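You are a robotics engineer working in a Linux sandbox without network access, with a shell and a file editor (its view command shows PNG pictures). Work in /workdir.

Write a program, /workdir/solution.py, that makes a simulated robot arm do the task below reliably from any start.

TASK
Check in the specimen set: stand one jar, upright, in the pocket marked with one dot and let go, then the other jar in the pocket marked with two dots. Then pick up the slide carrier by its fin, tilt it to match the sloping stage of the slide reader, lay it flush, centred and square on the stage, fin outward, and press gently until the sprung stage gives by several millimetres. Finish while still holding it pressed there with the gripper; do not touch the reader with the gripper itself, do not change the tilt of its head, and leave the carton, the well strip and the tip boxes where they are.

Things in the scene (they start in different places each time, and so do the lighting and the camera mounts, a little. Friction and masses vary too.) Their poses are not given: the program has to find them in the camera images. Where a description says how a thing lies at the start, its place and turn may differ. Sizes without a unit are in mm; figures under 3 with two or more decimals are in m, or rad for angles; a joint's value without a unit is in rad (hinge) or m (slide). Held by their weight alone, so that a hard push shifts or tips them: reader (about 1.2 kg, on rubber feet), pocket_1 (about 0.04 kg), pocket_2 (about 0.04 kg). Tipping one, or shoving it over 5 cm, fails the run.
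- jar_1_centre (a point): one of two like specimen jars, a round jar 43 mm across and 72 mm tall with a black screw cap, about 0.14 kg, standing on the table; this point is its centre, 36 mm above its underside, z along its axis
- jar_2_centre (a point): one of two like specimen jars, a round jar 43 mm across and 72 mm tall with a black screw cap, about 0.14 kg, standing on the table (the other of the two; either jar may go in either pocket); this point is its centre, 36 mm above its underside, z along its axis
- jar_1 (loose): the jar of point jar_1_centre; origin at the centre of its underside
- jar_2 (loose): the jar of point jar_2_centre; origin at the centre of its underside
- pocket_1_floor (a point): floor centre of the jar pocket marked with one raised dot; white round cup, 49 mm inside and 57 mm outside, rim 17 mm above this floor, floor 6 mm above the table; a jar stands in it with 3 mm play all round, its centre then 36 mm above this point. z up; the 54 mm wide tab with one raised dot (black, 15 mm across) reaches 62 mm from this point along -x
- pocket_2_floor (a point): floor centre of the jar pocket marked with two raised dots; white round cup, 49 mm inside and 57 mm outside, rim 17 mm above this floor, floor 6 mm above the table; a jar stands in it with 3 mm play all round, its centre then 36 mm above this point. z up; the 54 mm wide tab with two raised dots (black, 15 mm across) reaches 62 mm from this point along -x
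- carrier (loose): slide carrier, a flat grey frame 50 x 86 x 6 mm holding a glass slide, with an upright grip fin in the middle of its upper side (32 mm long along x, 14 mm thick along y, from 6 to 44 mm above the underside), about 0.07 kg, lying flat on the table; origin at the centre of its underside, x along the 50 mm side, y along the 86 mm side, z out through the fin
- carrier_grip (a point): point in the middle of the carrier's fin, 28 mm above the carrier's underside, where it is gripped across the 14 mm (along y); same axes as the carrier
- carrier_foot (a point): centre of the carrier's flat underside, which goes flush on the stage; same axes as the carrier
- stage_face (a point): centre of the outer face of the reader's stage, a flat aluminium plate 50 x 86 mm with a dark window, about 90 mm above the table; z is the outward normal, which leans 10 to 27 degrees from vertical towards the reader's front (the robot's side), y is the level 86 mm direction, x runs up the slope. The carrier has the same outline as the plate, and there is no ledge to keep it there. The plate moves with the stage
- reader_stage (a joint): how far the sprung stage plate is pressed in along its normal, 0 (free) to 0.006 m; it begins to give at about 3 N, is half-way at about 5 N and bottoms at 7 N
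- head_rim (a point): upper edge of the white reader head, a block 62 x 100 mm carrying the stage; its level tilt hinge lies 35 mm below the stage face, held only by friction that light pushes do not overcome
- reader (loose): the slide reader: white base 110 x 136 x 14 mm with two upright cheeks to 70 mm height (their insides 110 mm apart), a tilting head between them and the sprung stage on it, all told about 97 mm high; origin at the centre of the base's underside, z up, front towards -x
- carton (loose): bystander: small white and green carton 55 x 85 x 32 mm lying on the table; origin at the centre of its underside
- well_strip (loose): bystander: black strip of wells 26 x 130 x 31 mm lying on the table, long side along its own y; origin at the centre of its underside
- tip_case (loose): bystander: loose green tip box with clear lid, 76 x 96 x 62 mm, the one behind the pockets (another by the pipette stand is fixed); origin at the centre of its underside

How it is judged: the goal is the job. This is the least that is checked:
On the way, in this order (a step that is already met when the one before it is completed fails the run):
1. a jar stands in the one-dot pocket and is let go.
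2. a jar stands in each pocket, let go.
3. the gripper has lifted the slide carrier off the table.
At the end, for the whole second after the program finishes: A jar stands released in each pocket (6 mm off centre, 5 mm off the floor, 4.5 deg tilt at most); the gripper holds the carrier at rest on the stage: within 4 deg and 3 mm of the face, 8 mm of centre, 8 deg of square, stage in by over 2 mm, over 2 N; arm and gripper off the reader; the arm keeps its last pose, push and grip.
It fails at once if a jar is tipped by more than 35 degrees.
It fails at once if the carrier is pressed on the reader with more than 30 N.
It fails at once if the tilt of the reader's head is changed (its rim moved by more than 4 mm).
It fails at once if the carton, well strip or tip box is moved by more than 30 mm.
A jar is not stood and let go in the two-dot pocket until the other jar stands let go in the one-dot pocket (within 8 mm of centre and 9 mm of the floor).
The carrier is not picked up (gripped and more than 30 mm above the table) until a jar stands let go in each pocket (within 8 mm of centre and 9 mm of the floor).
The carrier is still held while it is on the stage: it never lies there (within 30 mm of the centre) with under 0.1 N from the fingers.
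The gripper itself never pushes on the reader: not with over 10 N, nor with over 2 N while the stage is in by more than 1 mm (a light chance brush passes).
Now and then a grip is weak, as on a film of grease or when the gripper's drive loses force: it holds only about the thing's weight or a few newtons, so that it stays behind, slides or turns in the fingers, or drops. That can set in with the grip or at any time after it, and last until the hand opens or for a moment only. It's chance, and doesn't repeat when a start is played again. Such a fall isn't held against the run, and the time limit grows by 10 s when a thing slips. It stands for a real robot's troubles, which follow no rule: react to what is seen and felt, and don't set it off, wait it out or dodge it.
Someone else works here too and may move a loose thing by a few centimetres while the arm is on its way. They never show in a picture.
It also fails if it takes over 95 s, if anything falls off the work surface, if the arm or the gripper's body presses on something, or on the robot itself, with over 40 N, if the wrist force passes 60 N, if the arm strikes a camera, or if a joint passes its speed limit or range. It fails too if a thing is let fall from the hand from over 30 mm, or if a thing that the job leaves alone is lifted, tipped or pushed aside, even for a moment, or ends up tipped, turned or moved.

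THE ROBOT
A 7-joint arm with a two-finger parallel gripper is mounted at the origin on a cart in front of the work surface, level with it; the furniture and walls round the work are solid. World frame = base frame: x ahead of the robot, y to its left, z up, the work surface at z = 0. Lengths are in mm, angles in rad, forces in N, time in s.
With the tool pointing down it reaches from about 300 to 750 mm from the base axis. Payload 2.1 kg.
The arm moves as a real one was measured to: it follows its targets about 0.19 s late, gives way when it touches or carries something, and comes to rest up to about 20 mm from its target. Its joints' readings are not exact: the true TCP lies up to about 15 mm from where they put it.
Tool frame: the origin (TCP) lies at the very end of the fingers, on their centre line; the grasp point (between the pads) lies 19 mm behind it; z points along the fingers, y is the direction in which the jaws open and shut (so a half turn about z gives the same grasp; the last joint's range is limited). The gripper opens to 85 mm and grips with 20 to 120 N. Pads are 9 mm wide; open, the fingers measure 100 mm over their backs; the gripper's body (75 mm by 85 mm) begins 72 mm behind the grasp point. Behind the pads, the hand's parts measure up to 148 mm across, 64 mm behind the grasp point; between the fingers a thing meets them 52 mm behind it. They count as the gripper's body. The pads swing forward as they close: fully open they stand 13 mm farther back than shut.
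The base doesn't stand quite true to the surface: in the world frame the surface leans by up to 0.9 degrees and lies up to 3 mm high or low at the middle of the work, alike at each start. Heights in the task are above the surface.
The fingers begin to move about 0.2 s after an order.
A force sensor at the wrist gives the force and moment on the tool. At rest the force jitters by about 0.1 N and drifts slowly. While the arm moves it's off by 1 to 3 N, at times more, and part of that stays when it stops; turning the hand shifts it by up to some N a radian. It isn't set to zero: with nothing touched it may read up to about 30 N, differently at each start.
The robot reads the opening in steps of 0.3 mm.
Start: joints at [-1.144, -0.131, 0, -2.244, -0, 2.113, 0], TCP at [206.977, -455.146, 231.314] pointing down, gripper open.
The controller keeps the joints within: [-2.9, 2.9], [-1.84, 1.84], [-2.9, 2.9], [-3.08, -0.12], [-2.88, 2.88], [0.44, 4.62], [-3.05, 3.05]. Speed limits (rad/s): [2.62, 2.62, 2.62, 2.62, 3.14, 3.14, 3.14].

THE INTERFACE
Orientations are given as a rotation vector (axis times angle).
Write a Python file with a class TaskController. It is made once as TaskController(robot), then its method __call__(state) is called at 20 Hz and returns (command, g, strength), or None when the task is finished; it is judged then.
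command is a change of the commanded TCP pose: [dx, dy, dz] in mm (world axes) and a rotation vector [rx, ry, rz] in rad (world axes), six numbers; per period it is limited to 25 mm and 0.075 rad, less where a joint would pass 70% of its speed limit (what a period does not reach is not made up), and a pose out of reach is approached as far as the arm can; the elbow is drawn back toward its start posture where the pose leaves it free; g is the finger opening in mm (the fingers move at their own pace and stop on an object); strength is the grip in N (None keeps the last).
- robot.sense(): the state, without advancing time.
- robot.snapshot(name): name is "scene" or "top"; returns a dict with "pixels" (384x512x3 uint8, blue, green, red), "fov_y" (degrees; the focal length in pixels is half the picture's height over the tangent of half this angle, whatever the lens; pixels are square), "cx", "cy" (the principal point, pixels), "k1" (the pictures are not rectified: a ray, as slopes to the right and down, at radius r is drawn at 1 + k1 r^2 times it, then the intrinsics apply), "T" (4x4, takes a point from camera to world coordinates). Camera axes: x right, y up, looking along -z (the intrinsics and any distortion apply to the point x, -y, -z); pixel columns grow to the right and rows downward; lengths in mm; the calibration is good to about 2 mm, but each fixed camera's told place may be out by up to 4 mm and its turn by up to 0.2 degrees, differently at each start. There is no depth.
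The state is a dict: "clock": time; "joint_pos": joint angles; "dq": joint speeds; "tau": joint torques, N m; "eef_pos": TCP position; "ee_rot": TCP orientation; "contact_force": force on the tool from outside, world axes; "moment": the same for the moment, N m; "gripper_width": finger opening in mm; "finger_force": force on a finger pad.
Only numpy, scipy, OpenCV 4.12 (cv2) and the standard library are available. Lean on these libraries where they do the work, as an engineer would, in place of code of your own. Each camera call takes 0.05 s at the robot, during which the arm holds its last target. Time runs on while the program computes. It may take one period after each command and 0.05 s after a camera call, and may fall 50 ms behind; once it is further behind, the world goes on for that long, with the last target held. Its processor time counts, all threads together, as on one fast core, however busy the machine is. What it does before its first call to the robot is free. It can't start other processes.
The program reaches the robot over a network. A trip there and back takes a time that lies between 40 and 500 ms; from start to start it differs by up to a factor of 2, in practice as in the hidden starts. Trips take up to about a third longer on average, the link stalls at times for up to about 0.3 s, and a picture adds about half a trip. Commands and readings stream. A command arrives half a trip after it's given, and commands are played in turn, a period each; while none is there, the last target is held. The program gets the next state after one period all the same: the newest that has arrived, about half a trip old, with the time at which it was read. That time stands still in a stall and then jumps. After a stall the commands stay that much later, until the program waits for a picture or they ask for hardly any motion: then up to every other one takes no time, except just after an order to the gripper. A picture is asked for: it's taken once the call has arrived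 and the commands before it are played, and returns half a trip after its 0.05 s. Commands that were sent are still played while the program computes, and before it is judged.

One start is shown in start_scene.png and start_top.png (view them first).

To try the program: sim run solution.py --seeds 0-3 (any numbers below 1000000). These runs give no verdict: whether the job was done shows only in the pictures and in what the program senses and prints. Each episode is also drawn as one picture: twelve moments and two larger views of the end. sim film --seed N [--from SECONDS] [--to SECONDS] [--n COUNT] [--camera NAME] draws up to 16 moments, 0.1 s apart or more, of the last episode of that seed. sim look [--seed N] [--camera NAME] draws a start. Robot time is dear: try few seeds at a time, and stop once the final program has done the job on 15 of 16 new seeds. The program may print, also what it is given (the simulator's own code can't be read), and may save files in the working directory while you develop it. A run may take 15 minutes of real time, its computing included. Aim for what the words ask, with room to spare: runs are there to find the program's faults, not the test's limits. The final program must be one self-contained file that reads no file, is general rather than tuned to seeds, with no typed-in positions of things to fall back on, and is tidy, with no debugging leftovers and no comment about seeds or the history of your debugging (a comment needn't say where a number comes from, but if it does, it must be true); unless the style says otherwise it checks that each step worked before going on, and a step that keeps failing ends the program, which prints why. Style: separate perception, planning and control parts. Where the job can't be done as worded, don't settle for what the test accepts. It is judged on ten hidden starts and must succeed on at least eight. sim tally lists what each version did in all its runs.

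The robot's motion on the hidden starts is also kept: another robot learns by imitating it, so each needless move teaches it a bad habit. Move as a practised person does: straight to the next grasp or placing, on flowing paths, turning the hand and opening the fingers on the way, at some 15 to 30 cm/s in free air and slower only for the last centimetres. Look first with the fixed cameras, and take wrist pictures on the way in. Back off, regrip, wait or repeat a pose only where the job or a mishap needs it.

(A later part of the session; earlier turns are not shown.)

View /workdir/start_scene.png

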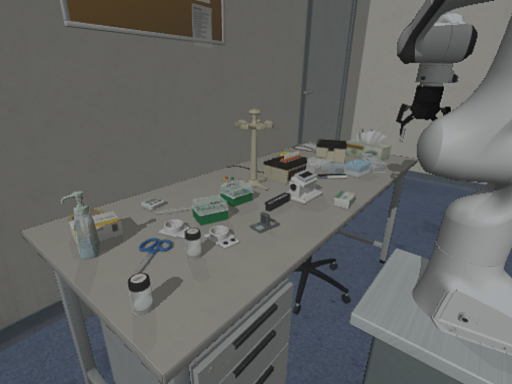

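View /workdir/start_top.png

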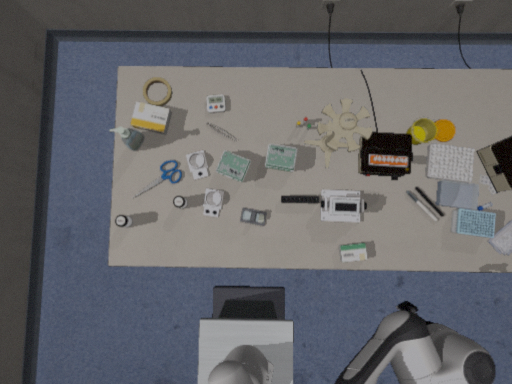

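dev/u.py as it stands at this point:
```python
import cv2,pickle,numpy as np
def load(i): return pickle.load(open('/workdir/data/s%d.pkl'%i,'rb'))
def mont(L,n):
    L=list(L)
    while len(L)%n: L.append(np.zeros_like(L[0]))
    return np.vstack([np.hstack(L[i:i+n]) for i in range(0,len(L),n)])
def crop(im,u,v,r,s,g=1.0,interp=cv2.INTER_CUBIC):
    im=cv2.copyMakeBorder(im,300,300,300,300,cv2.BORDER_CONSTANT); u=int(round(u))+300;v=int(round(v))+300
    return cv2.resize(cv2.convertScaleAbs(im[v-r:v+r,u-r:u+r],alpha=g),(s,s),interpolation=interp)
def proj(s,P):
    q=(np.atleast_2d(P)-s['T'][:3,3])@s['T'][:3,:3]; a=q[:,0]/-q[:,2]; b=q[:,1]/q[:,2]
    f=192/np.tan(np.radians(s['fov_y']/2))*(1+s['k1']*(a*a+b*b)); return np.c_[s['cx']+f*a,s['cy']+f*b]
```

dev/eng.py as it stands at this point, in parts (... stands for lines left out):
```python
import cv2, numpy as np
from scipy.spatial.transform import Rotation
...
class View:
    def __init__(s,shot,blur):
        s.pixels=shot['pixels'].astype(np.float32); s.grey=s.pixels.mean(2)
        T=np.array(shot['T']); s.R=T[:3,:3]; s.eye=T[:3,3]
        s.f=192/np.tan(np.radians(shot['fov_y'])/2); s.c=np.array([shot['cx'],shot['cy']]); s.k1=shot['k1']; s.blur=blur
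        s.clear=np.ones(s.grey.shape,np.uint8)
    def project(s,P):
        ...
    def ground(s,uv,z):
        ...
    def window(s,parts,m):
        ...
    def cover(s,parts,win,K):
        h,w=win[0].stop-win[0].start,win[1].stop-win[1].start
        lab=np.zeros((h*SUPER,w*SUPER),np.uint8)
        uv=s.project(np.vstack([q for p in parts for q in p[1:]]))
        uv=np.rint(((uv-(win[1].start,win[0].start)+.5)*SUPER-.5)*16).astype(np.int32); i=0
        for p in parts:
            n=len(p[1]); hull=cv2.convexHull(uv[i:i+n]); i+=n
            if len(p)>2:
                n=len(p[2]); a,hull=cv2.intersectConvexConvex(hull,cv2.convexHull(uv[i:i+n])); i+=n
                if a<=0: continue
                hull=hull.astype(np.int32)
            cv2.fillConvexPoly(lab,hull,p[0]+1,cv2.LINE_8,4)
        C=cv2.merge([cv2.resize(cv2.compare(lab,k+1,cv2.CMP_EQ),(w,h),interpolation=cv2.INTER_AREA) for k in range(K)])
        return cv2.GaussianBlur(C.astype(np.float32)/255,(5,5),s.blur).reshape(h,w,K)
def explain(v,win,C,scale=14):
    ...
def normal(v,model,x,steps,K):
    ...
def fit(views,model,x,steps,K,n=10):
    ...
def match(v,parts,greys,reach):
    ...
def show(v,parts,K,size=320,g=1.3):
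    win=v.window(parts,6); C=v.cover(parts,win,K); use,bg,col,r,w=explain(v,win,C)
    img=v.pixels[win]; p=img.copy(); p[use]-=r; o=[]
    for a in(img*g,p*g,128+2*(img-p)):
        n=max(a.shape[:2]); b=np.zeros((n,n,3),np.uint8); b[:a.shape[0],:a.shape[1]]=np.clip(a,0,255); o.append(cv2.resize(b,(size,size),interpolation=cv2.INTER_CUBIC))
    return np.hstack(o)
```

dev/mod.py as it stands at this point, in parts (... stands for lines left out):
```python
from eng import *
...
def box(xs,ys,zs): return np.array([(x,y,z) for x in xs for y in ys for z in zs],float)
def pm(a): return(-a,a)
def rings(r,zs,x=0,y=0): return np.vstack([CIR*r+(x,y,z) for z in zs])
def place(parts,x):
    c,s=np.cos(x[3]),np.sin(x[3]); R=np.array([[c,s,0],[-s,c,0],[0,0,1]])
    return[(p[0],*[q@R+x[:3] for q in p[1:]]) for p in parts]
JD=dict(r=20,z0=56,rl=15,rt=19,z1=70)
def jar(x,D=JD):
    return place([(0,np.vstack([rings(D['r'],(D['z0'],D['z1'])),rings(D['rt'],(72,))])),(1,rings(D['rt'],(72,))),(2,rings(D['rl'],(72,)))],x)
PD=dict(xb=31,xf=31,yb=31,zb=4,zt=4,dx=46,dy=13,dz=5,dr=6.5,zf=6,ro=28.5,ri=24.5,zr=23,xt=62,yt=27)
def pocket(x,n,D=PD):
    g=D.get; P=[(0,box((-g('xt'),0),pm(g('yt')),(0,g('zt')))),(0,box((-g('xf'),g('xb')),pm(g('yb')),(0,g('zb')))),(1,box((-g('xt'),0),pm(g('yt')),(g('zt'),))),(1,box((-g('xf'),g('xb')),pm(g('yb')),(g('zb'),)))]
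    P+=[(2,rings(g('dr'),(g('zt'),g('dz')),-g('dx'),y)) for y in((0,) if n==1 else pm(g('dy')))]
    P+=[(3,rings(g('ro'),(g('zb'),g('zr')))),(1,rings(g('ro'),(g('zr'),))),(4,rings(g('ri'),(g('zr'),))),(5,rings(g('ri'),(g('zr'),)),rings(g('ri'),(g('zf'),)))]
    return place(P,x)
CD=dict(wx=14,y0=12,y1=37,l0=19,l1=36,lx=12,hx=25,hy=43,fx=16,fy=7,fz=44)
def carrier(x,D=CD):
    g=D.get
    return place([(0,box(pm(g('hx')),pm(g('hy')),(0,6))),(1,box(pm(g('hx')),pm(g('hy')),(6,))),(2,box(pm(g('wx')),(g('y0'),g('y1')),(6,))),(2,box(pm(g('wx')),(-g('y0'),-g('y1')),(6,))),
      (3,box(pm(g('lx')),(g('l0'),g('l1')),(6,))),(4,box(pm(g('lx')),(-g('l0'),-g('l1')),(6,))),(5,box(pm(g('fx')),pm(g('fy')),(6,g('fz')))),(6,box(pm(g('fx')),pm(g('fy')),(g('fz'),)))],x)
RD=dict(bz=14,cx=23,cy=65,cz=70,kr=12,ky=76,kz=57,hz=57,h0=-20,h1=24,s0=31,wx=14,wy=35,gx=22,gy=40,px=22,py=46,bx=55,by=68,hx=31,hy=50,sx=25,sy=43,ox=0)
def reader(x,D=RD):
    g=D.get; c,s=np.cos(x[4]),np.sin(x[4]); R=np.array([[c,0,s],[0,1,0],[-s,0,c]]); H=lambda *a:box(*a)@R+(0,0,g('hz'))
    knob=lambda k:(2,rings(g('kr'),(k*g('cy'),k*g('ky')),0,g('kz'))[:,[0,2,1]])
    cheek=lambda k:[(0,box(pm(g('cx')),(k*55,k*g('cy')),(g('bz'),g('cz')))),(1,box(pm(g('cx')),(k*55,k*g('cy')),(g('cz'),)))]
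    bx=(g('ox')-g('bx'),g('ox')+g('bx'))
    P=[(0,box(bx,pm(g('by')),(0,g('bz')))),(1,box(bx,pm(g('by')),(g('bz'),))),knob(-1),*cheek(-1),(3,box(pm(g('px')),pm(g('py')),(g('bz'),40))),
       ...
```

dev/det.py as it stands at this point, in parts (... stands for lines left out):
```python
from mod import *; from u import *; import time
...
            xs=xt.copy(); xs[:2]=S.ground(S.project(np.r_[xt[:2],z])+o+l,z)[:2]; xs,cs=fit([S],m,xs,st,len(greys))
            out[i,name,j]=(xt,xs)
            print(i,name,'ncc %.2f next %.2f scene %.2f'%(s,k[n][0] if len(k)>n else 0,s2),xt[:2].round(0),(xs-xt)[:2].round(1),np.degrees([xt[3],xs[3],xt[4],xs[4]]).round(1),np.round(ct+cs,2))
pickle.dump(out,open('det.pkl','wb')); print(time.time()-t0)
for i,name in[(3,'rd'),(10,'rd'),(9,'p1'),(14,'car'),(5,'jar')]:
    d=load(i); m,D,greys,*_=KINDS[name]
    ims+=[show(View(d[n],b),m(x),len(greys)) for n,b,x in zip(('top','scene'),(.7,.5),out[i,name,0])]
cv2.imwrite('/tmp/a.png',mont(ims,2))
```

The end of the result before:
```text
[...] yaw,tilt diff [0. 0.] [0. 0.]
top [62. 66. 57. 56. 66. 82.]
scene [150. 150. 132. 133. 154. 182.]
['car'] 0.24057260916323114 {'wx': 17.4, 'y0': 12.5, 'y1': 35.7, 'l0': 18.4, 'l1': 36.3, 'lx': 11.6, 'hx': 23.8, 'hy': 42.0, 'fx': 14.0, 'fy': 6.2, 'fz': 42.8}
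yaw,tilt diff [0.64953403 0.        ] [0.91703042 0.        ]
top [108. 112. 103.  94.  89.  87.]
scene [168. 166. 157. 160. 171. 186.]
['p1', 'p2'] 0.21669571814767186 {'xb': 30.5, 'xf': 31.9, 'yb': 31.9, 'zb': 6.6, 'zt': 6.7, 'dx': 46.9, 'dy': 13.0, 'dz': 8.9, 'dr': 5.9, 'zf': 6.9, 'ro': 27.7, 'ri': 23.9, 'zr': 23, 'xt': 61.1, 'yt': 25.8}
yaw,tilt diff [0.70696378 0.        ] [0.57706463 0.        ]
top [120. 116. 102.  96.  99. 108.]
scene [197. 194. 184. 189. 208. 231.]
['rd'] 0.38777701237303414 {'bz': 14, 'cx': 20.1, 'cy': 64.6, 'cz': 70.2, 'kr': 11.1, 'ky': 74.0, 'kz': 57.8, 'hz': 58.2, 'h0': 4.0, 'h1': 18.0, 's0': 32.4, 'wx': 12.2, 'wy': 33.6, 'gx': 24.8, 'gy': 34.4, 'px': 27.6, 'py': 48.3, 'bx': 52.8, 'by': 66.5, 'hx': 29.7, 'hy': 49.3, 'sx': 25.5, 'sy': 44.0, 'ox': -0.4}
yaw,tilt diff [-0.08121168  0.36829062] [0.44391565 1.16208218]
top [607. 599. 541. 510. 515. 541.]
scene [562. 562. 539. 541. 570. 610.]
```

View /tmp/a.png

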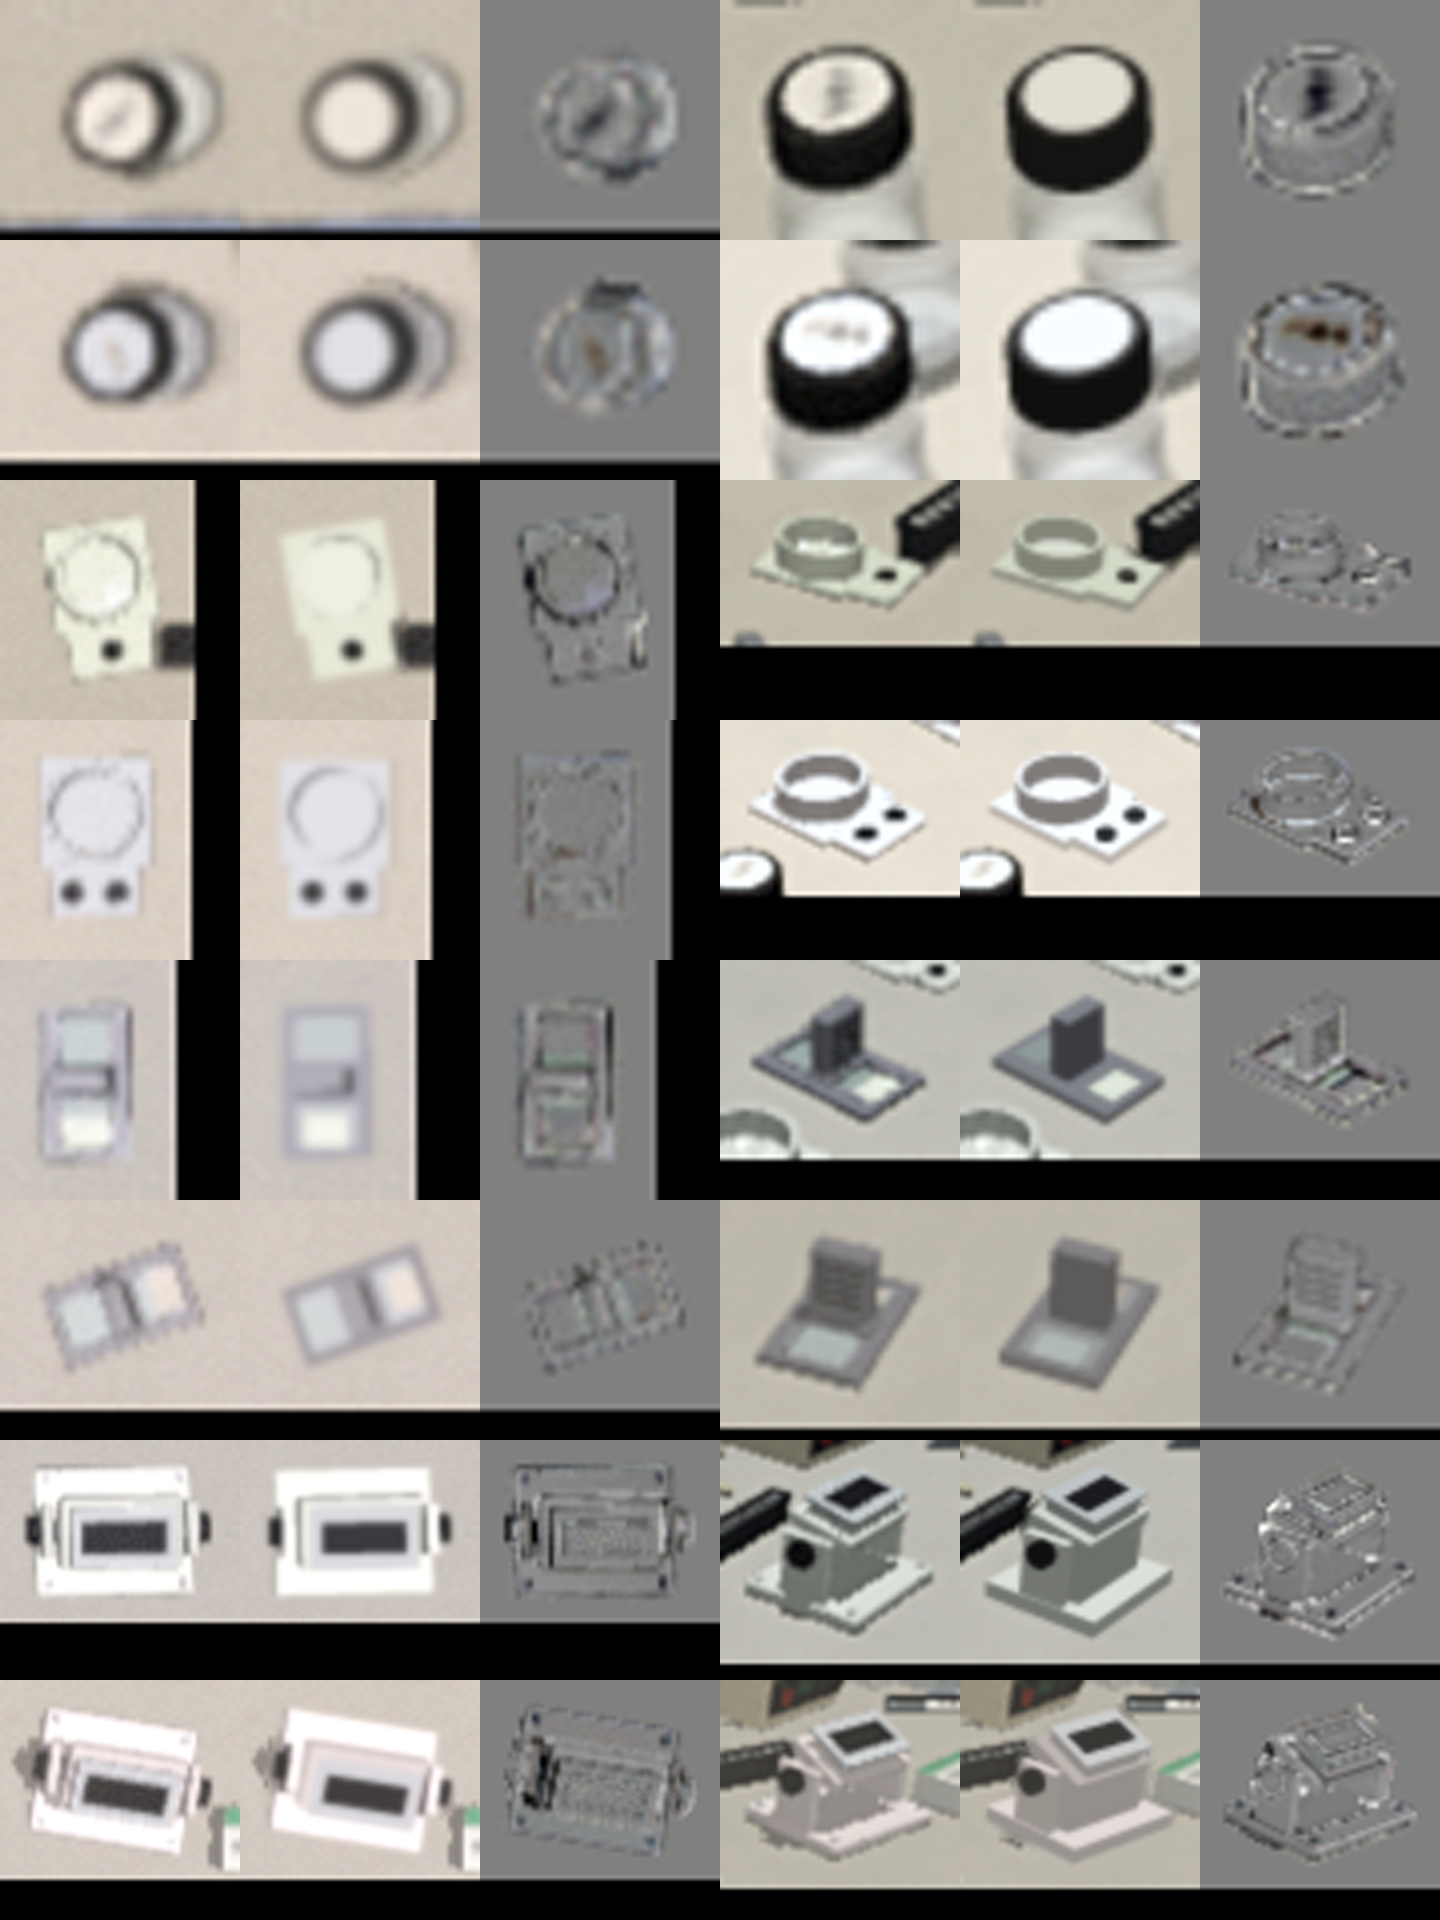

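```bash
cd /workdir/dev; export OMP_NUM_THREADS=1 OPENBLAS_NUM_THREADS=1
python3 - <<'E'
s=open('eng.py').read()
s=s.replace("s.pixels=shot['pixels'].astype(np.float32); s.grey=s.pixels.mean(2)","s.pixels=(shot['pixels'].astype(np.float32)/255)**2.2; s.grey=shot['pixels'].astype(np.float32).mean(2); s.pixels*=80/np.median(s.pixels[190:270,130:330],axis=(0,1))")
s=s.replace("            cv2.fillConvexPoly(lab,hull,","            x,y,dx,dy=cv2.boundingRect(hull); hull-=6*np.sign(hull-np.int32((x+dx//2,y+dy//2)))\n            cv2.fillConvexPoly(lab,hull,")
s=s.replace("(img*g,p*g,128","((img/170)**.45*255,(p.clip(0)/170)**.45*255,128")
open('eng.py','w').write(s)
s=open('mod.py').read()
s=s.replace("zb=4,zt=4,dx=46,dy=13,dz=5","zb=6,zt=6,dx=47,dy=13,dz=8").replace("h0=-20,h1=24","h0=0,h1=18").replace("px=22","px=28")
open('mod.py','w').write(s)
E
python3 caldim.py jar x & python3 caldim.py p1,p2 zr & python3 caldim.py car x & python3 caldim.py rd bz & wait
cat > hand.py <<'E'
from mod import *
HD=dict(L=181,r=37.5,zt=-8,zs=38,zs2=46,r2=30,bx=15,by0=33,by1=42,bz0=40,bz1=55,by2=19,bz2=73,by3=38,bz3=62,bx2=15,kx=19.5,kr=6.5,cx=14,cr=6.5,dx=6,dr=6.5,fx=13.5,fr=6,tx=11,t0=-1,t1=4,tz=45,dz=14,dy=-3,cy=18,cz=-6.5,ey=31.5,ez=-3.76,t2=5,cr2=6)
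_b=CIR[::2,:2]
def hand(w,D=HD):
    g=D.get
    def slab(hx,*yz): p=np.vstack(yz); return np.vstack([np.c_[np.full(len(p),k*hx),p] for k in(-1,1)])
    disc=lambda c,r:_b*r+c
    a=np.arccos((w/2-5.7)/57.5); t=a-np.arctan2(44,37); c,s=np.cos(t),np.sin(t); R=np.array([[c,-s],[s,c]])
    A=np.array([13.2,60.9]); B=A+57.5*np.array([np.cos(a),np.sin(a)]); Dv=np.array([30.6,54.9]); E=Dv+R@(g('ey'),g('ez')); F=B+(g('cy'),g('cz'))
    side=[(1,slab(g('dx'),disc(Dv,g('dr')),disc(E,g('dr')))),(1,slab(g('dx'),disc(E+R@(-10,0),5),disc(E+R@(g('dy')-6,g('dz')),4),disc(E,5))),
      (0,slab(g('kx'),disc(A,g('kr')),disc(B,g('kr')))),(0,slab(g('cx'),disc(E,g('cr')),disc(F,g('cr2')))),(0,slab(g('fx'),disc(B,g('fr')),disc(F,g('fr')))),
      (0,slab(g('tx'),B+[(g('t0'),0),(g('t2'),0),(g('t1'),g('tz')),(g('t0'),g('tz'))]))]
    o=np.array([(g('by0'),g('bz0')),(g('by1'),g('bz1')),(g('by3'),g('bz3')),(g('by2'),g('bz2'))])
    P=[(k,p*(1,m,1)) for k,p in side for m in(-1,1)]+[(0,slab(g('bx'),o,o*(-1,1))),(0,np.vstack([rings(g('r'),(g('zt'),g('zs'))),rings(g('r2'),(g('zs2'),))]))]
    return[(k,p-(0,0,g('L'))) for k,p in P]
def posed(parts,p,R,x):
    R2=Rotation.from_rotvec(x[3:6]).as_matrix()@R; c=p+R@(0,0,-100)+x[:3]
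    return[(k,(q+(0,0,100))@R2.T+c) for k,q in parts]
def fk(q):
    T=np.eye(4); ax=[]; og=[]
    for (a,d,al),t in zip([(0,333,0),(0,0,-1),(0,316,1),(82.5,0,1),(-82.5,384,-1),(0,0,1),(88,0,1)],q):
        ca,sa=1-abs(al),al; c,s=np.cos(t),np.sin(t)
        T=T@np.array([[c,-s,0,a],[s*ca,c*ca,-sa,-d*sa],[s*sa,c*sa,ca,d*ca],[0,0,0,1]]); ax.append(T[:3,2]); og.append(T[:3,3])
    return T,np.array(ax),np.array(og)
def jac(q,p):
    _,a,o=fk(q); return np.c_[np.cross(a,p-o),a].T
E
cat > calhand.py <<'E'
from hand import *; from u import *; import glob
items=[]; st=np.array([1,1,1,.012,.012,.02])
for f in sorted(glob.glob('../data/probe_*')):
    for P in pickle.load(open(f,'rb'))[1]:
        s=P['state']; v=View(P['scene'],.5); p=s['eef_pos']; R=Rotation.from_rotvec(s['ee_rot']).as_matrix(); w=s['gripper_width']
        x=np.zeros(6); sc,o=match(v,posed(hand(w),p,R,x),[.15,.3],12); _,m,_,l=cv2.minMaxLoc(sc)
        depth=-((p-100*R[:,2]-v.eye)@v.R)[2]; x[:3]=v.R[:,:2]@((o+l)*(1,-1))*depth/v.f
        x,c=fit([v],lambda y:posed(hand(w),p,R,y),x,st*[1,1,1,0,0,0],2); items.append([v,p,R,w,x,s,f,m])
T=fk(s['joint_pos'])[0]; print(T[:3,:3].T@(p-T[:3,3]),Rotation.from_matrix(T[:3,:3].T@R).as_rotvec())
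D=HD; keys=[k for k in D if k not in('L',)]; n=6; PR=np.diag([.01,.01,.01,1,1,3])
for it in range(14):
    HH=np.eye(len(keys))*3; gg=0; keep=[]; cs=[]; Hs=[]
    for v,p,R,w,x,*_ in items:
        H,g,c=normal(v,lambda y:posed(hand(w,{**D,**dict(zip(keys,y[6:]))}),p,R,y),np.r_[x,[D[k] for k in keys]],np.r_[st,np.ones(len(keys))*.8],2); cs.append(c); Hs.append(H[:6,:6]/np.outer(st,st))
        g[:6]-=PR@(x/st)
        A=np.linalg.inv(H[:n,:n]+PR); B=H[:n,n:]; HH+=H[n:,n:]-B.T@A@B; gg=gg+g[n:]-B.T@A@g[:n]; keep.append((A,B,g[:n]))
    dd=np.linalg.solve(HH,gg)
    for k,e in zip(keys,dd): D[k]+=float(e)*.8*1.6
    for I,(A,B,g) in zip(items,keep): I[4]+=1.6*st*(A@(g-B@dd))
print(np.mean(cs),{k:round(v,1) for k,v in D.items()})
for I,c in zip(items,cs): print(I[1].round(0),round(I[3]),I[4][:3].round(1),np.degrees(I[4][3:]).round(2),round(c,2),round(I[7],2))
cv2.imwrite('/tmp/a.png',mont([show(v,posed(hand(w),p,R,x),2) for v,p,R,w,x,*_ in [items[i] for i in(1,2,4,5,6,7,10,11,12,27)]],2))
E
time python3 calhand.py
```

View /tmp/a.png

```text
['jar'] 0.26746622338220116 {'r': 20.0, 'z0': 54.6, 'rl': 14.7, 'rt': 18.1, 'z1': 69.8}
yaw,tilt diff [0. 0.] [0. 0.]
top [51. 57. 53. 52. 59. 71.]
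scene [114. 115. 110. 120. 141. 165.]
['car'] 0.18915121579617916 {'wx': 16.7, 'y0': 12.6, 'y1': 35.4, 'l0': 18.9, 'l1': 36.2, 'lx': 11.7, 'hx': 24.5, 'hy': 42.8, 'fx': 14.9, 'fy': 6.4, 'fz': 43.4}
yaw,tilt diff [0.66977768 0.        ] [0.95887766 0.        ]
top [103. 105.  97.  90.  86.  84.]
scene [119. 119. 114. 117. 128. 142.]
['p1', 'p2'] 0.250782146521725 {'xb': 30.8, 'xf': 31.9, 'yb': 31.9, 'zb': 6.0, 'zt': 6.3, 'dx': 47.0, 'dy': 13.0, 'dz': 9.2, 'dr': 7.0, 'zf': 6.2, 'ro': 28.0, 'ri': 24.6, 'zr': 23, 'xt': 61.2, 'yt': 25.8}
yaw,tilt diff [0.53291557 0.        ] [0.5277513 0.       ]
top [163. 159. 143. 137. 143. 155.]
scene [197. 192. 180. 185. 203. 228.]
['rd'] 0.3641468316609675 {'bz': 14, 'cx': 21.2, 'cy': 63.8, 'cz': 70.3, 'kr': 12.7, 'ky': 74.5, 'kz': 58.0, 'hz': 58.3, 'h0': 10.0, 'h1': 18.1, 's0': 29.0, 'wx': 13.7, 'wy': 34.9, 'gx': 23.8, 'gy': 35.0, 'px': 27.3, 'py': 49.5, 'bx': 52.8, 'by': 66.4, 'hx': 31.2, 'hy': 49.3, 'sx': 25.1, 'sy': 43.2, 'ox': -0.1}
yaw,tilt diff [-0.20684507  0.14191725] [0.37379342 1.31189238]
top [591. 592. 546. 526. 534. 560.]
scene [489. 492. 476. 484. 512. 549.]
[-6.62138637e-13 -3.70915220e-13  2.98426000e+02] [ 4.50662568e-16 -1.22412178e-15 -2.63171339e-16]
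0.1571191021835961 {'L': 181, 'r': 37.7, 'zt': -3.9, 'zs': 34.0, 'zs2': 39.3, 'r2': 25.0, 'bx': 8.3, 'by0': 35.8, 'by1': 42.2, 'bz0': 33.9, 'bz1': 57.4, 'by2': 18.3, 'bz2': 90.6, 'by3': 38.1, 'bz3': 64.5, 'bx2': 15.0, 'kx': 15.1, 'kr': 5.9, 'cx': 12.2, 'cr': 6.3, 'dx': 3.7, 'dr': 5.0, 'fx': 7.2, 'fr': 6.2, 'tx': 7.8, 't0': 1.4, 't1': 5.6, 'tz': 38.0, 'dz': 12.3, 'dy': -2.2, 'cy': 18.6, 'cz': -5.8, 'ey': 31.7, 'ez': -3.3, 't2': 6.7, 'cr2': 5.8}
[ 207. -455.  228.] 85 [  0.4 -21.2  -7.8] [-1.68 -1.07 -1.45] 0.42 0.65
[ 448. -247.  176.] 15 [-2.5 -8.6 -9.3] [ 1.48  0.38 -0.66] 0.11 0.76
[450.  51. 125.] 45 [-2.6 -9.7 -8.3] [-0.04  0.64 -1.24] 0.18 0.72
[399. 302. 125.] 85 [-5.4 -6.3 -7.7] [ 1.92  3.6  -1.46] 0.26 0.64
[350. 399. 125.] 85 [-5.  -6.5 -5.5] [-0.05  1.67 -1.79] 0.29 0.71
[266. 376. 225.] 85 [-7.5 -4.4 -2.8] [-0.29  2.03 -1.68] 0.16 0.61
[268. 375. 225.] 85 [-6.4 -5.  -3.3] [-0.27  1.49 -0.81] 0.12 0.62
[267. 375. 225.] 85 [-6.2 -5.2 -4. ] [-0.79  1.18 -1.63] 0.08 0.73
[266. 375. 225.] 70 [-6.4 -5.1 -3.7] [-0.83  1.04 -1.37] 0.07 0.74
[265. 376. 225.] 43 [-6.9 -4.5 -3.3] [-1.36  0.58 -1.01] 0.07 0.73
[264. 376. 225.] 14 [-7.4 -4.  -3. ] [-0.51  1.44 -1.12] 0.07 0.72
[576. 151. 124.] 43 [-4.2 -6.1 -8.1] [ 0.78  1.33 -0.86] 0.08 0.82
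[482. 303. 123.] 85 [-4.8 -5.9 -6.6] [ 0.3   1.41 -1.27] 0.13 0.77
[380.  50. 127.] 85 [-7.1 -4.4 -5.9] [ 1.05  1.53 -2.43] 0.14 0.77
[ 207. -455.  228.] 85 [  6.4 -16.8 -11.1] [-0.96 -1.15 -1.21] 0.25 0.73
[ 448. -247.  176.] 15 [  4.4  -8.5 -12.4] [ 1.86  0.28 -0.62] 0.13 0.72
[450.  51. 125.] 45 [  4.6 -10.5 -12.7] [ 1.05  1.36 -0.63] 0.2 0.69
[399. 302. 125.] 85 [ -0.7  -6.4 -11.9] [ 1.91  4.41 -2.7 ] 0.29 0.64
[350. 399. 125.] 85 [-0.2 -5.9 -9.4] [ 0.07  1.8  -1.56] 0.31 0.65
[266. 376. 225.] 85 [ 0.2 -3.7 -8.4] [1.61 0.41 2.59] 0.17 0.59
[268. 375. 225.] 85 [-1.1 -5.5 -8.3] [-0.13  1.46 -1.05] 0.14 0.63
[267. 375. 224.] 85 [-1.9 -4.7 -8.1] [ 0.27  1.97 -1.37] 0.08 0.69
[266. 375. 225.] 70 [-2.  -4.6 -7.9] [ 0.05  1.78 -1.16] 0.07 0.69
[265. 376. 225.] 43 [-2.3 -4.3 -7.8] [-0.25  1.57 -1.1 ] 0.06 0.7
[264. 376. 225.] 14 [-2.7 -3.7 -7.4] [ 0.01  1.75 -1.46] 0.07 0.71
[577. 151. 124.] 43 [  1.5  -4.7 -10.8] [ 1.08  1.71 -1.01] 0.12 0.81
[482. 303. 123.] 85 [-0.1 -4.6 -9.6] [ 0.96  2.29 -1.07] 0.15 0.74
[380.  50. 127.] 85 [-1.3 -3.8 -9.1] [ 1.48  1.9  -1.57] 0.17 0.73

real	0m59.249s
user	0m59.065s
sys	0m0.132s
```

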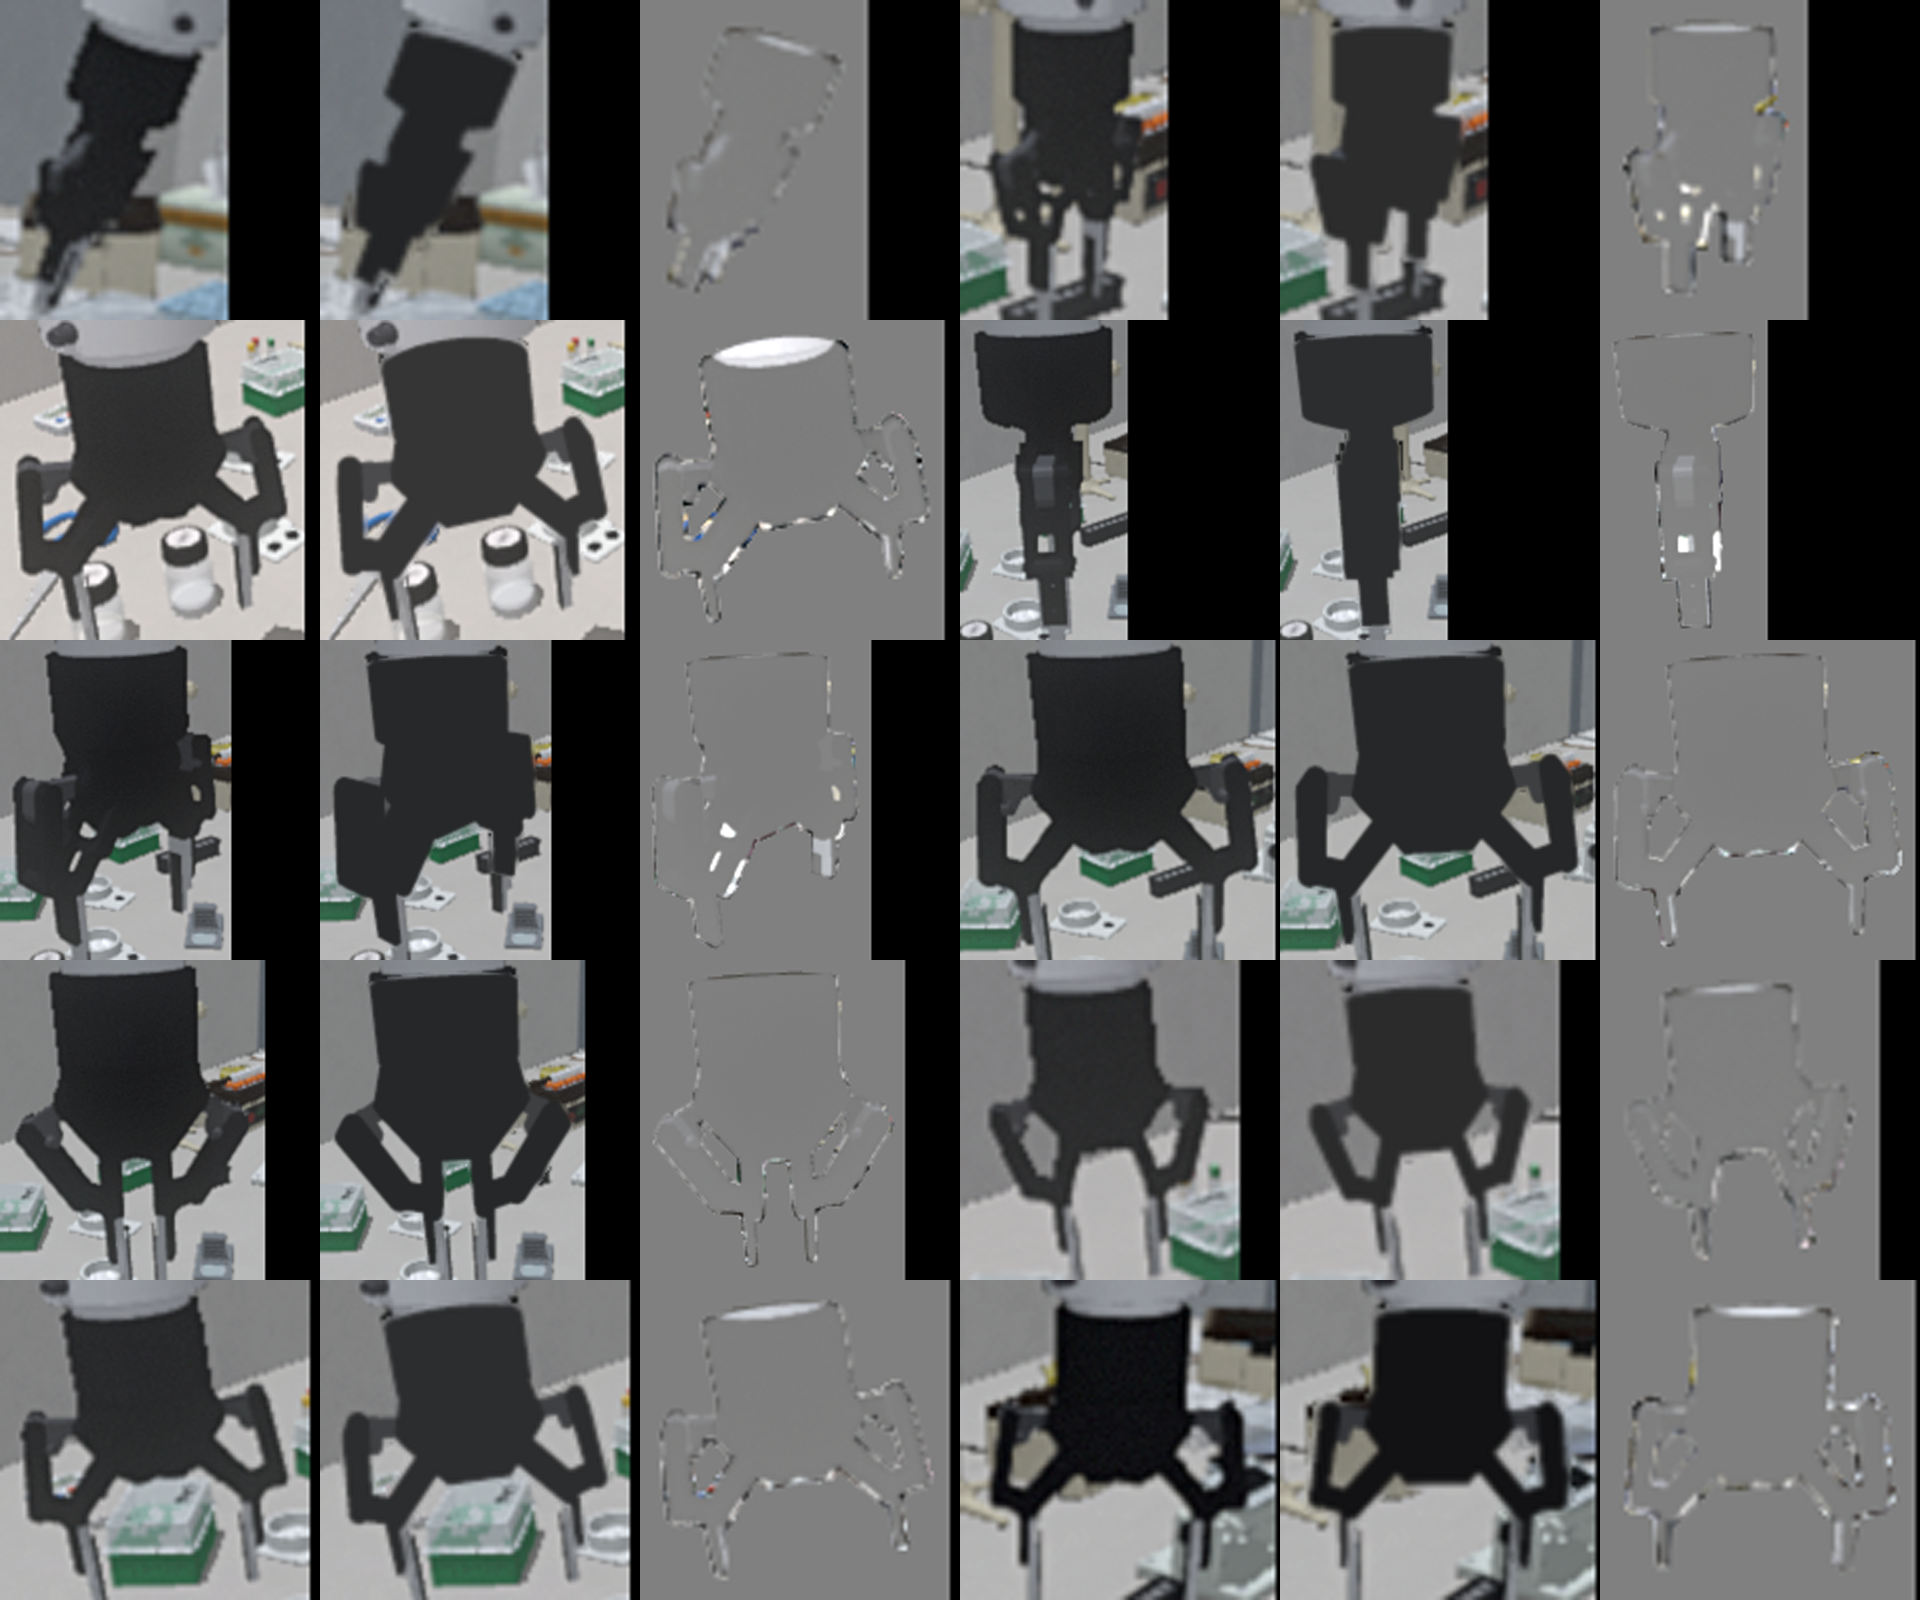

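```bash
cd /workdir/dev; export OMP_NUM_THREADS=1 OPENBLAS_NUM_THREADS=1
python3 - <<'E'
s=open('hand.py').read()
a=s.index('HD=');b=s.index('_b=')
s=s[:a]+"HD=dict(L=180.6,r=37.6,zt=-3.8,zs=34,zs2=40,r2=27,bx=14,by0=36,by1=42,bz0=36,bz1=56,by2=18,bz2=89,by3=38,bz3=64,bx2=9,kx=19,kx2=13.5,kr=5.8,cx=12.5,cr=6.3,dx=4,dr=5,fx=7.5,fr=6.2,tx=7.7,t0=1.4,t1=5.6,tz=38,dz=12.3,dy=-2.2,cy=18.3,cz=-6,ey=31.6,ez=-3.5,t2=6.7,cr2=5.8,fl=31.5,px=8,pz=8,py=-4,ki=7,pz2=38)\n"+s[b:]
s=s.replace("(0,slab(g('kx'),disc(A,g('kr')),disc(B,g('kr'))))","(0,np.vstack([slab(g('kx'),disc(A,g('kr'))),slab(g('kx2'),disc(B,g('kr')))]))")
s=s.replace("(0,slab(g('bx'),o,o*(-1,1)))","(0,np.vstack([slab(g('bx'),o[:3],o[:3]*(-1,1)),slab(g('bx2'),o[3:],o[3:]*(-1,1))]))")
s=s.replace("    return[(k,p-(0,0,g('L')))","    P+=[(2,rings(g('fl'),(g('zt'),-30)))]\n    return[(k,p-(0,0,g('L')))")
open('hand.py','w').write(s)
E
cat > calhand.py <<'E'
from hand import *; from u import *; import glob
items=[]; st=np.array([1,1,1,.012,.012,.02]); K=3
def skew(v): return np.cross(np.eye(3),v)
F=sorted(glob.glob('../data/probe_*'))
for f in F:
    for P in pickle.load(open(f,'rb'))[1][1:]:
        s=P['state']; v=View(P['scene'],.5); p=s['eef_pos']; R=Rotation.from_rotvec(s['ee_rot']).as_matrix(); w=s['gripper_width']; c=p-100*R[:,2]
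        x=np.zeros(6); sc,o=match(v,posed(hand(w),p,R,x),[.15,.3,1],12); _,m,_,l=cv2.minMaxLoc(sc)
        depth=-((c-v.eye)@v.R)[2]; x[:3]=v.R[:,:2]@((o+l)*(1,-1))*depth/v.f
        x,_=fit([v],lambda y:posed(hand(w),p,R,y),x,st*[1,1,1,0,0,0],K)
        M=np.c_[jac(s['joint_pos'],c),np.block([[np.eye(3),-skew(c-v.eye)],[np.zeros((3,3)),np.eye(3)]])]
        items.append([v,p,R,w,x,M,F.index(f)])
D=HD; keys=[k for k in D if k not in('L','px','pz','py','ki','pz2')]; nk=len(keys); N=nk+13*len(F); sig=np.r_[[.012]*7,[2.3]*3,[.002]*3]
for it in range(16):
    HH=np.diag(np.r_[np.ones(nk)*3,np.tile(sig**-2,len(F))]); gg=np.zeros(N); cs=[]
    for v,p,R,w,x,M,fi in items:
        sa=np.r_[st,np.ones(nk)*.8]
        H,g,c=normal(v,lambda y:posed(hand(w,{**D,**dict(zip(keys,y[6:]))}),p,R,y),np.r_[x,[D[k] for k in keys]],sa,K); cs.append(c)
        H=H/np.outer(sa,sa); g=1.6*g/sa+H[:,:6]@x
        A=np.zeros((6+nk,N)); A[6:,:nk]=np.eye(nk); A[:6,nk+13*fi:nk+13*fi+13]=M; HH+=A.T@H@A; gg+=A.T@g
    z=np.linalg.solve(HH,gg)
    for k,e in zip(keys,z): D[k]+=float(e)
    B=z[nk:].reshape(-1,13)
    for I in items: I[4]=I[5]@B[I[6]]
print(np.mean(cs),{k:round(v,1) for k,v in D.items()})
for b in B: print(np.degrees(b[:7]).round(2),b[7:10].round(1),np.degrees(b[10:]).round(2))
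for (v,p,R,w,x,*_),c in zip(items,cs):
    y,_=fit([v],lambda y:posed(hand(w),p,R,y),x,st*[1,1,1,0,0,0],K)
    print(p.round(0),round(w),x[:3].round(1),np.degrees(x[3:]).round(2),round(c,2),'resid cam',((y-x)[:3]@v.R).round(1))
cv2.imwrite('/tmp/a.png',mont([show(v,posed(hand(w),p,R,x),K) for v,p,R,w,x,*_ in [items[i] for i in(1,2,3,4,5,6,11,25)]],2))
E
time python3 calhand.py
```

View /tmp/a.png

```text
0.10910269972911697 {'L': 180.6, 'r': 37.4, 'zt': -10.5, 'zs': 33.0, 'zs2': 35.4, 'r2': 35.1, 'bx': 7.5, 'by0': 35.8, 'by1': 41.9, 'bz0': 33.6, 'bz1': 57.8, 'by2': 17.9, 'bz2': 90.1, 'by3': 36.8, 'bz3': 66.2, 'bx2': 9.1, 'kx': 19.4, 'kx2': 11.2, 'kr': 6.1, 'cx': 12.0, 'cr': 6.2, 'dx': 3.4, 'dr': 5.1, 'fx': 6.9, 'fr': 6.2, 'tx': 7.5, 't0': 1.0, 't1': 5.3, 'tz': 37.1, 'dz': 12.3, 'dy': -2.1, 'cy': 18.1, 'cz': -6.4, 'ey': 31.3, 'ez': -3.5, 't2': 6.5, 'cr2': 5.8, 'fl': 29.0, 'px': 8, 'pz': 8, 'py': -4, 'ki': 7, 'pz2': 38}
[ 0.39  0.27 -0.53 -0.25  1.58 -0.67  0.31] [-2.7 -2.4  3.6] [ 0.22  0.19 -0.06]
[ 0.41  0.29 -0.44 -0.2   1.51 -0.69  0.35] [ 0.9 -2.3 -1.5] [ 0.17 -0.04  0.04]
[ 448. -247.  176.] 15 [-7.   0.4 -6.4] [ 2.06  0.44 -1.46] 0.13 resid cam [-0.3 -0.1  0.3]
[450.  51. 125.] 45 [-8.6 -1.5 -4.6] [ 1.29  1.44 -1.68] 0.17 resid cam [-0.1  0.   1.5]
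[399. 302. 125.] 85 [-7.9 -4.1 -3.9] [ 0.41  1.81 -1.65] 0.14 resid cam [0.2 0.  1.2]
[350. 399. 125.] 85 [-7.3 -4.9 -3.6] [ 0.03  1.79 -1.62] 0.15 resid cam [-0.1  0.  -0.2]
[266. 376. 225.] 85 [-7.4 -3.9 -3.2] [ 0.12  2.06 -1.34] 0.13 resid cam [ 0.  -0.2  0.9]
[268. 375. 225.] 85 [-7.4 -3.9 -3.2] [ 0.15  2.07 -1.34] 0.12 resid cam [-0.   0.1 -0.6]
[267. 375. 225.] 85 [-7.4 -3.9 -3.1] [ 0.16  2.07 -1.34] 0.08 resid cam [-0.   0.  -0.3]
[266. 375. 225.] 70 [-7.4 -3.9 -3.1] [ 0.14  2.07 -1.33] 0.09 resid cam [ 0.   0.1 -0. ]
[265. 376. 225.] 43 [-7.5 -3.9 -3.1] [ 0.13  2.07 -1.33] 0.08 resid cam [ 0.  -0.   0.3]
[264. 376. 225.] 14 [-7.5 -3.9 -3.1] [ 0.12  2.07 -1.33] 0.08 resid cam [ 0.  -0.1  0.4]
[576. 151. 124.] 43 [-8.4 -2.2 -5.3] [ 0.93  1.51 -1.53] 0.09 resid cam [ 0.4 -0.5  1.3]
[482. 303. 123.] 85 [-8.2 -3.5 -4.5] [ 0.48  1.74 -1.55] 0.1 resid cam [-0.2  0.  -0.8]
[380.  50. 127.] 85 [-9.  -1.2 -4.3] [ 1.17  1.57 -1.65] 0.13 resid cam [-0.2 -0.1  1.9]
[ 448. -247.  176.] 15 [-0.4  1.6 -9.2] [ 1.98  0.25 -1.24] 0.11 resid cam [-0.5 -0.3  0.7]
[450.  51. 125.] 45 [-3.  -0.1 -7.6] [ 1.19  1.21 -1.46] 0.16 resid cam [-0.  -0.1 -0.4]
[399. 302. 125.] 85 [-3.2 -2.7 -7.2] [ 0.33  1.56 -1.44] 0.12 resid cam [-0.  -0.   0.3]
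[350. 399. 125.] 85 [-2.9 -3.7 -7.2] [-0.04  1.54 -1.41] 0.14 resid cam [-0.1  0.1 -0.8]
[266. 376. 225.] 85 [-3.3 -3.  -7.1] [ 0.03  1.78 -1.14] 0.1 resid cam [-0.1  0.   0. ]
[268. 375. 225.] 85 [-3.3 -3.  -7.1] [ 0.05  1.78 -1.14] 0.13 resid cam [-0.   0.1 -0.6]
[267. 375. 224.] 85 [-3.3 -2.9 -7. ] [ 0.06  1.78 -1.14] 0.07 resid cam [-0.1  0.  -0.2]
[266. 375. 225.] 70 [-3.4 -2.9 -7. ] [ 0.04  1.78 -1.14] 0.07 resid cam [-0.   0.1 -0.1]
[265. 376. 225.] 43 [-3.4 -2.9 -7. ] [ 0.03  1.78 -1.13] 0.06 resid cam [ 0.  -0.   0.4]
[264. 376. 225.] 14 [-3.4 -2.9 -7. ] [ 0.02  1.78 -1.13] 0.07 resid cam [-0.  -0.1  0.6]
[577. 151. 124.] 43 [-3.1 -0.3 -7.9] [ 0.85  1.29 -1.32] 0.1 resid cam [ 0.1 -0.4  0.8]
[482. 303. 123.] 85 [-3.5 -1.9 -7.5] [ 0.4   1.5  -1.34] 0.09 resid cam [-0.   0.1 -0.3]
[380.  50. 127.] 85 [-3.3 -0.1 -7.5] [ 1.04  1.33 -1.44] 0.13 resid cam [ 0.1  0.2 -0.6]

real	1m31.695s
user	1m31.504s
sys	0m0.099s
```

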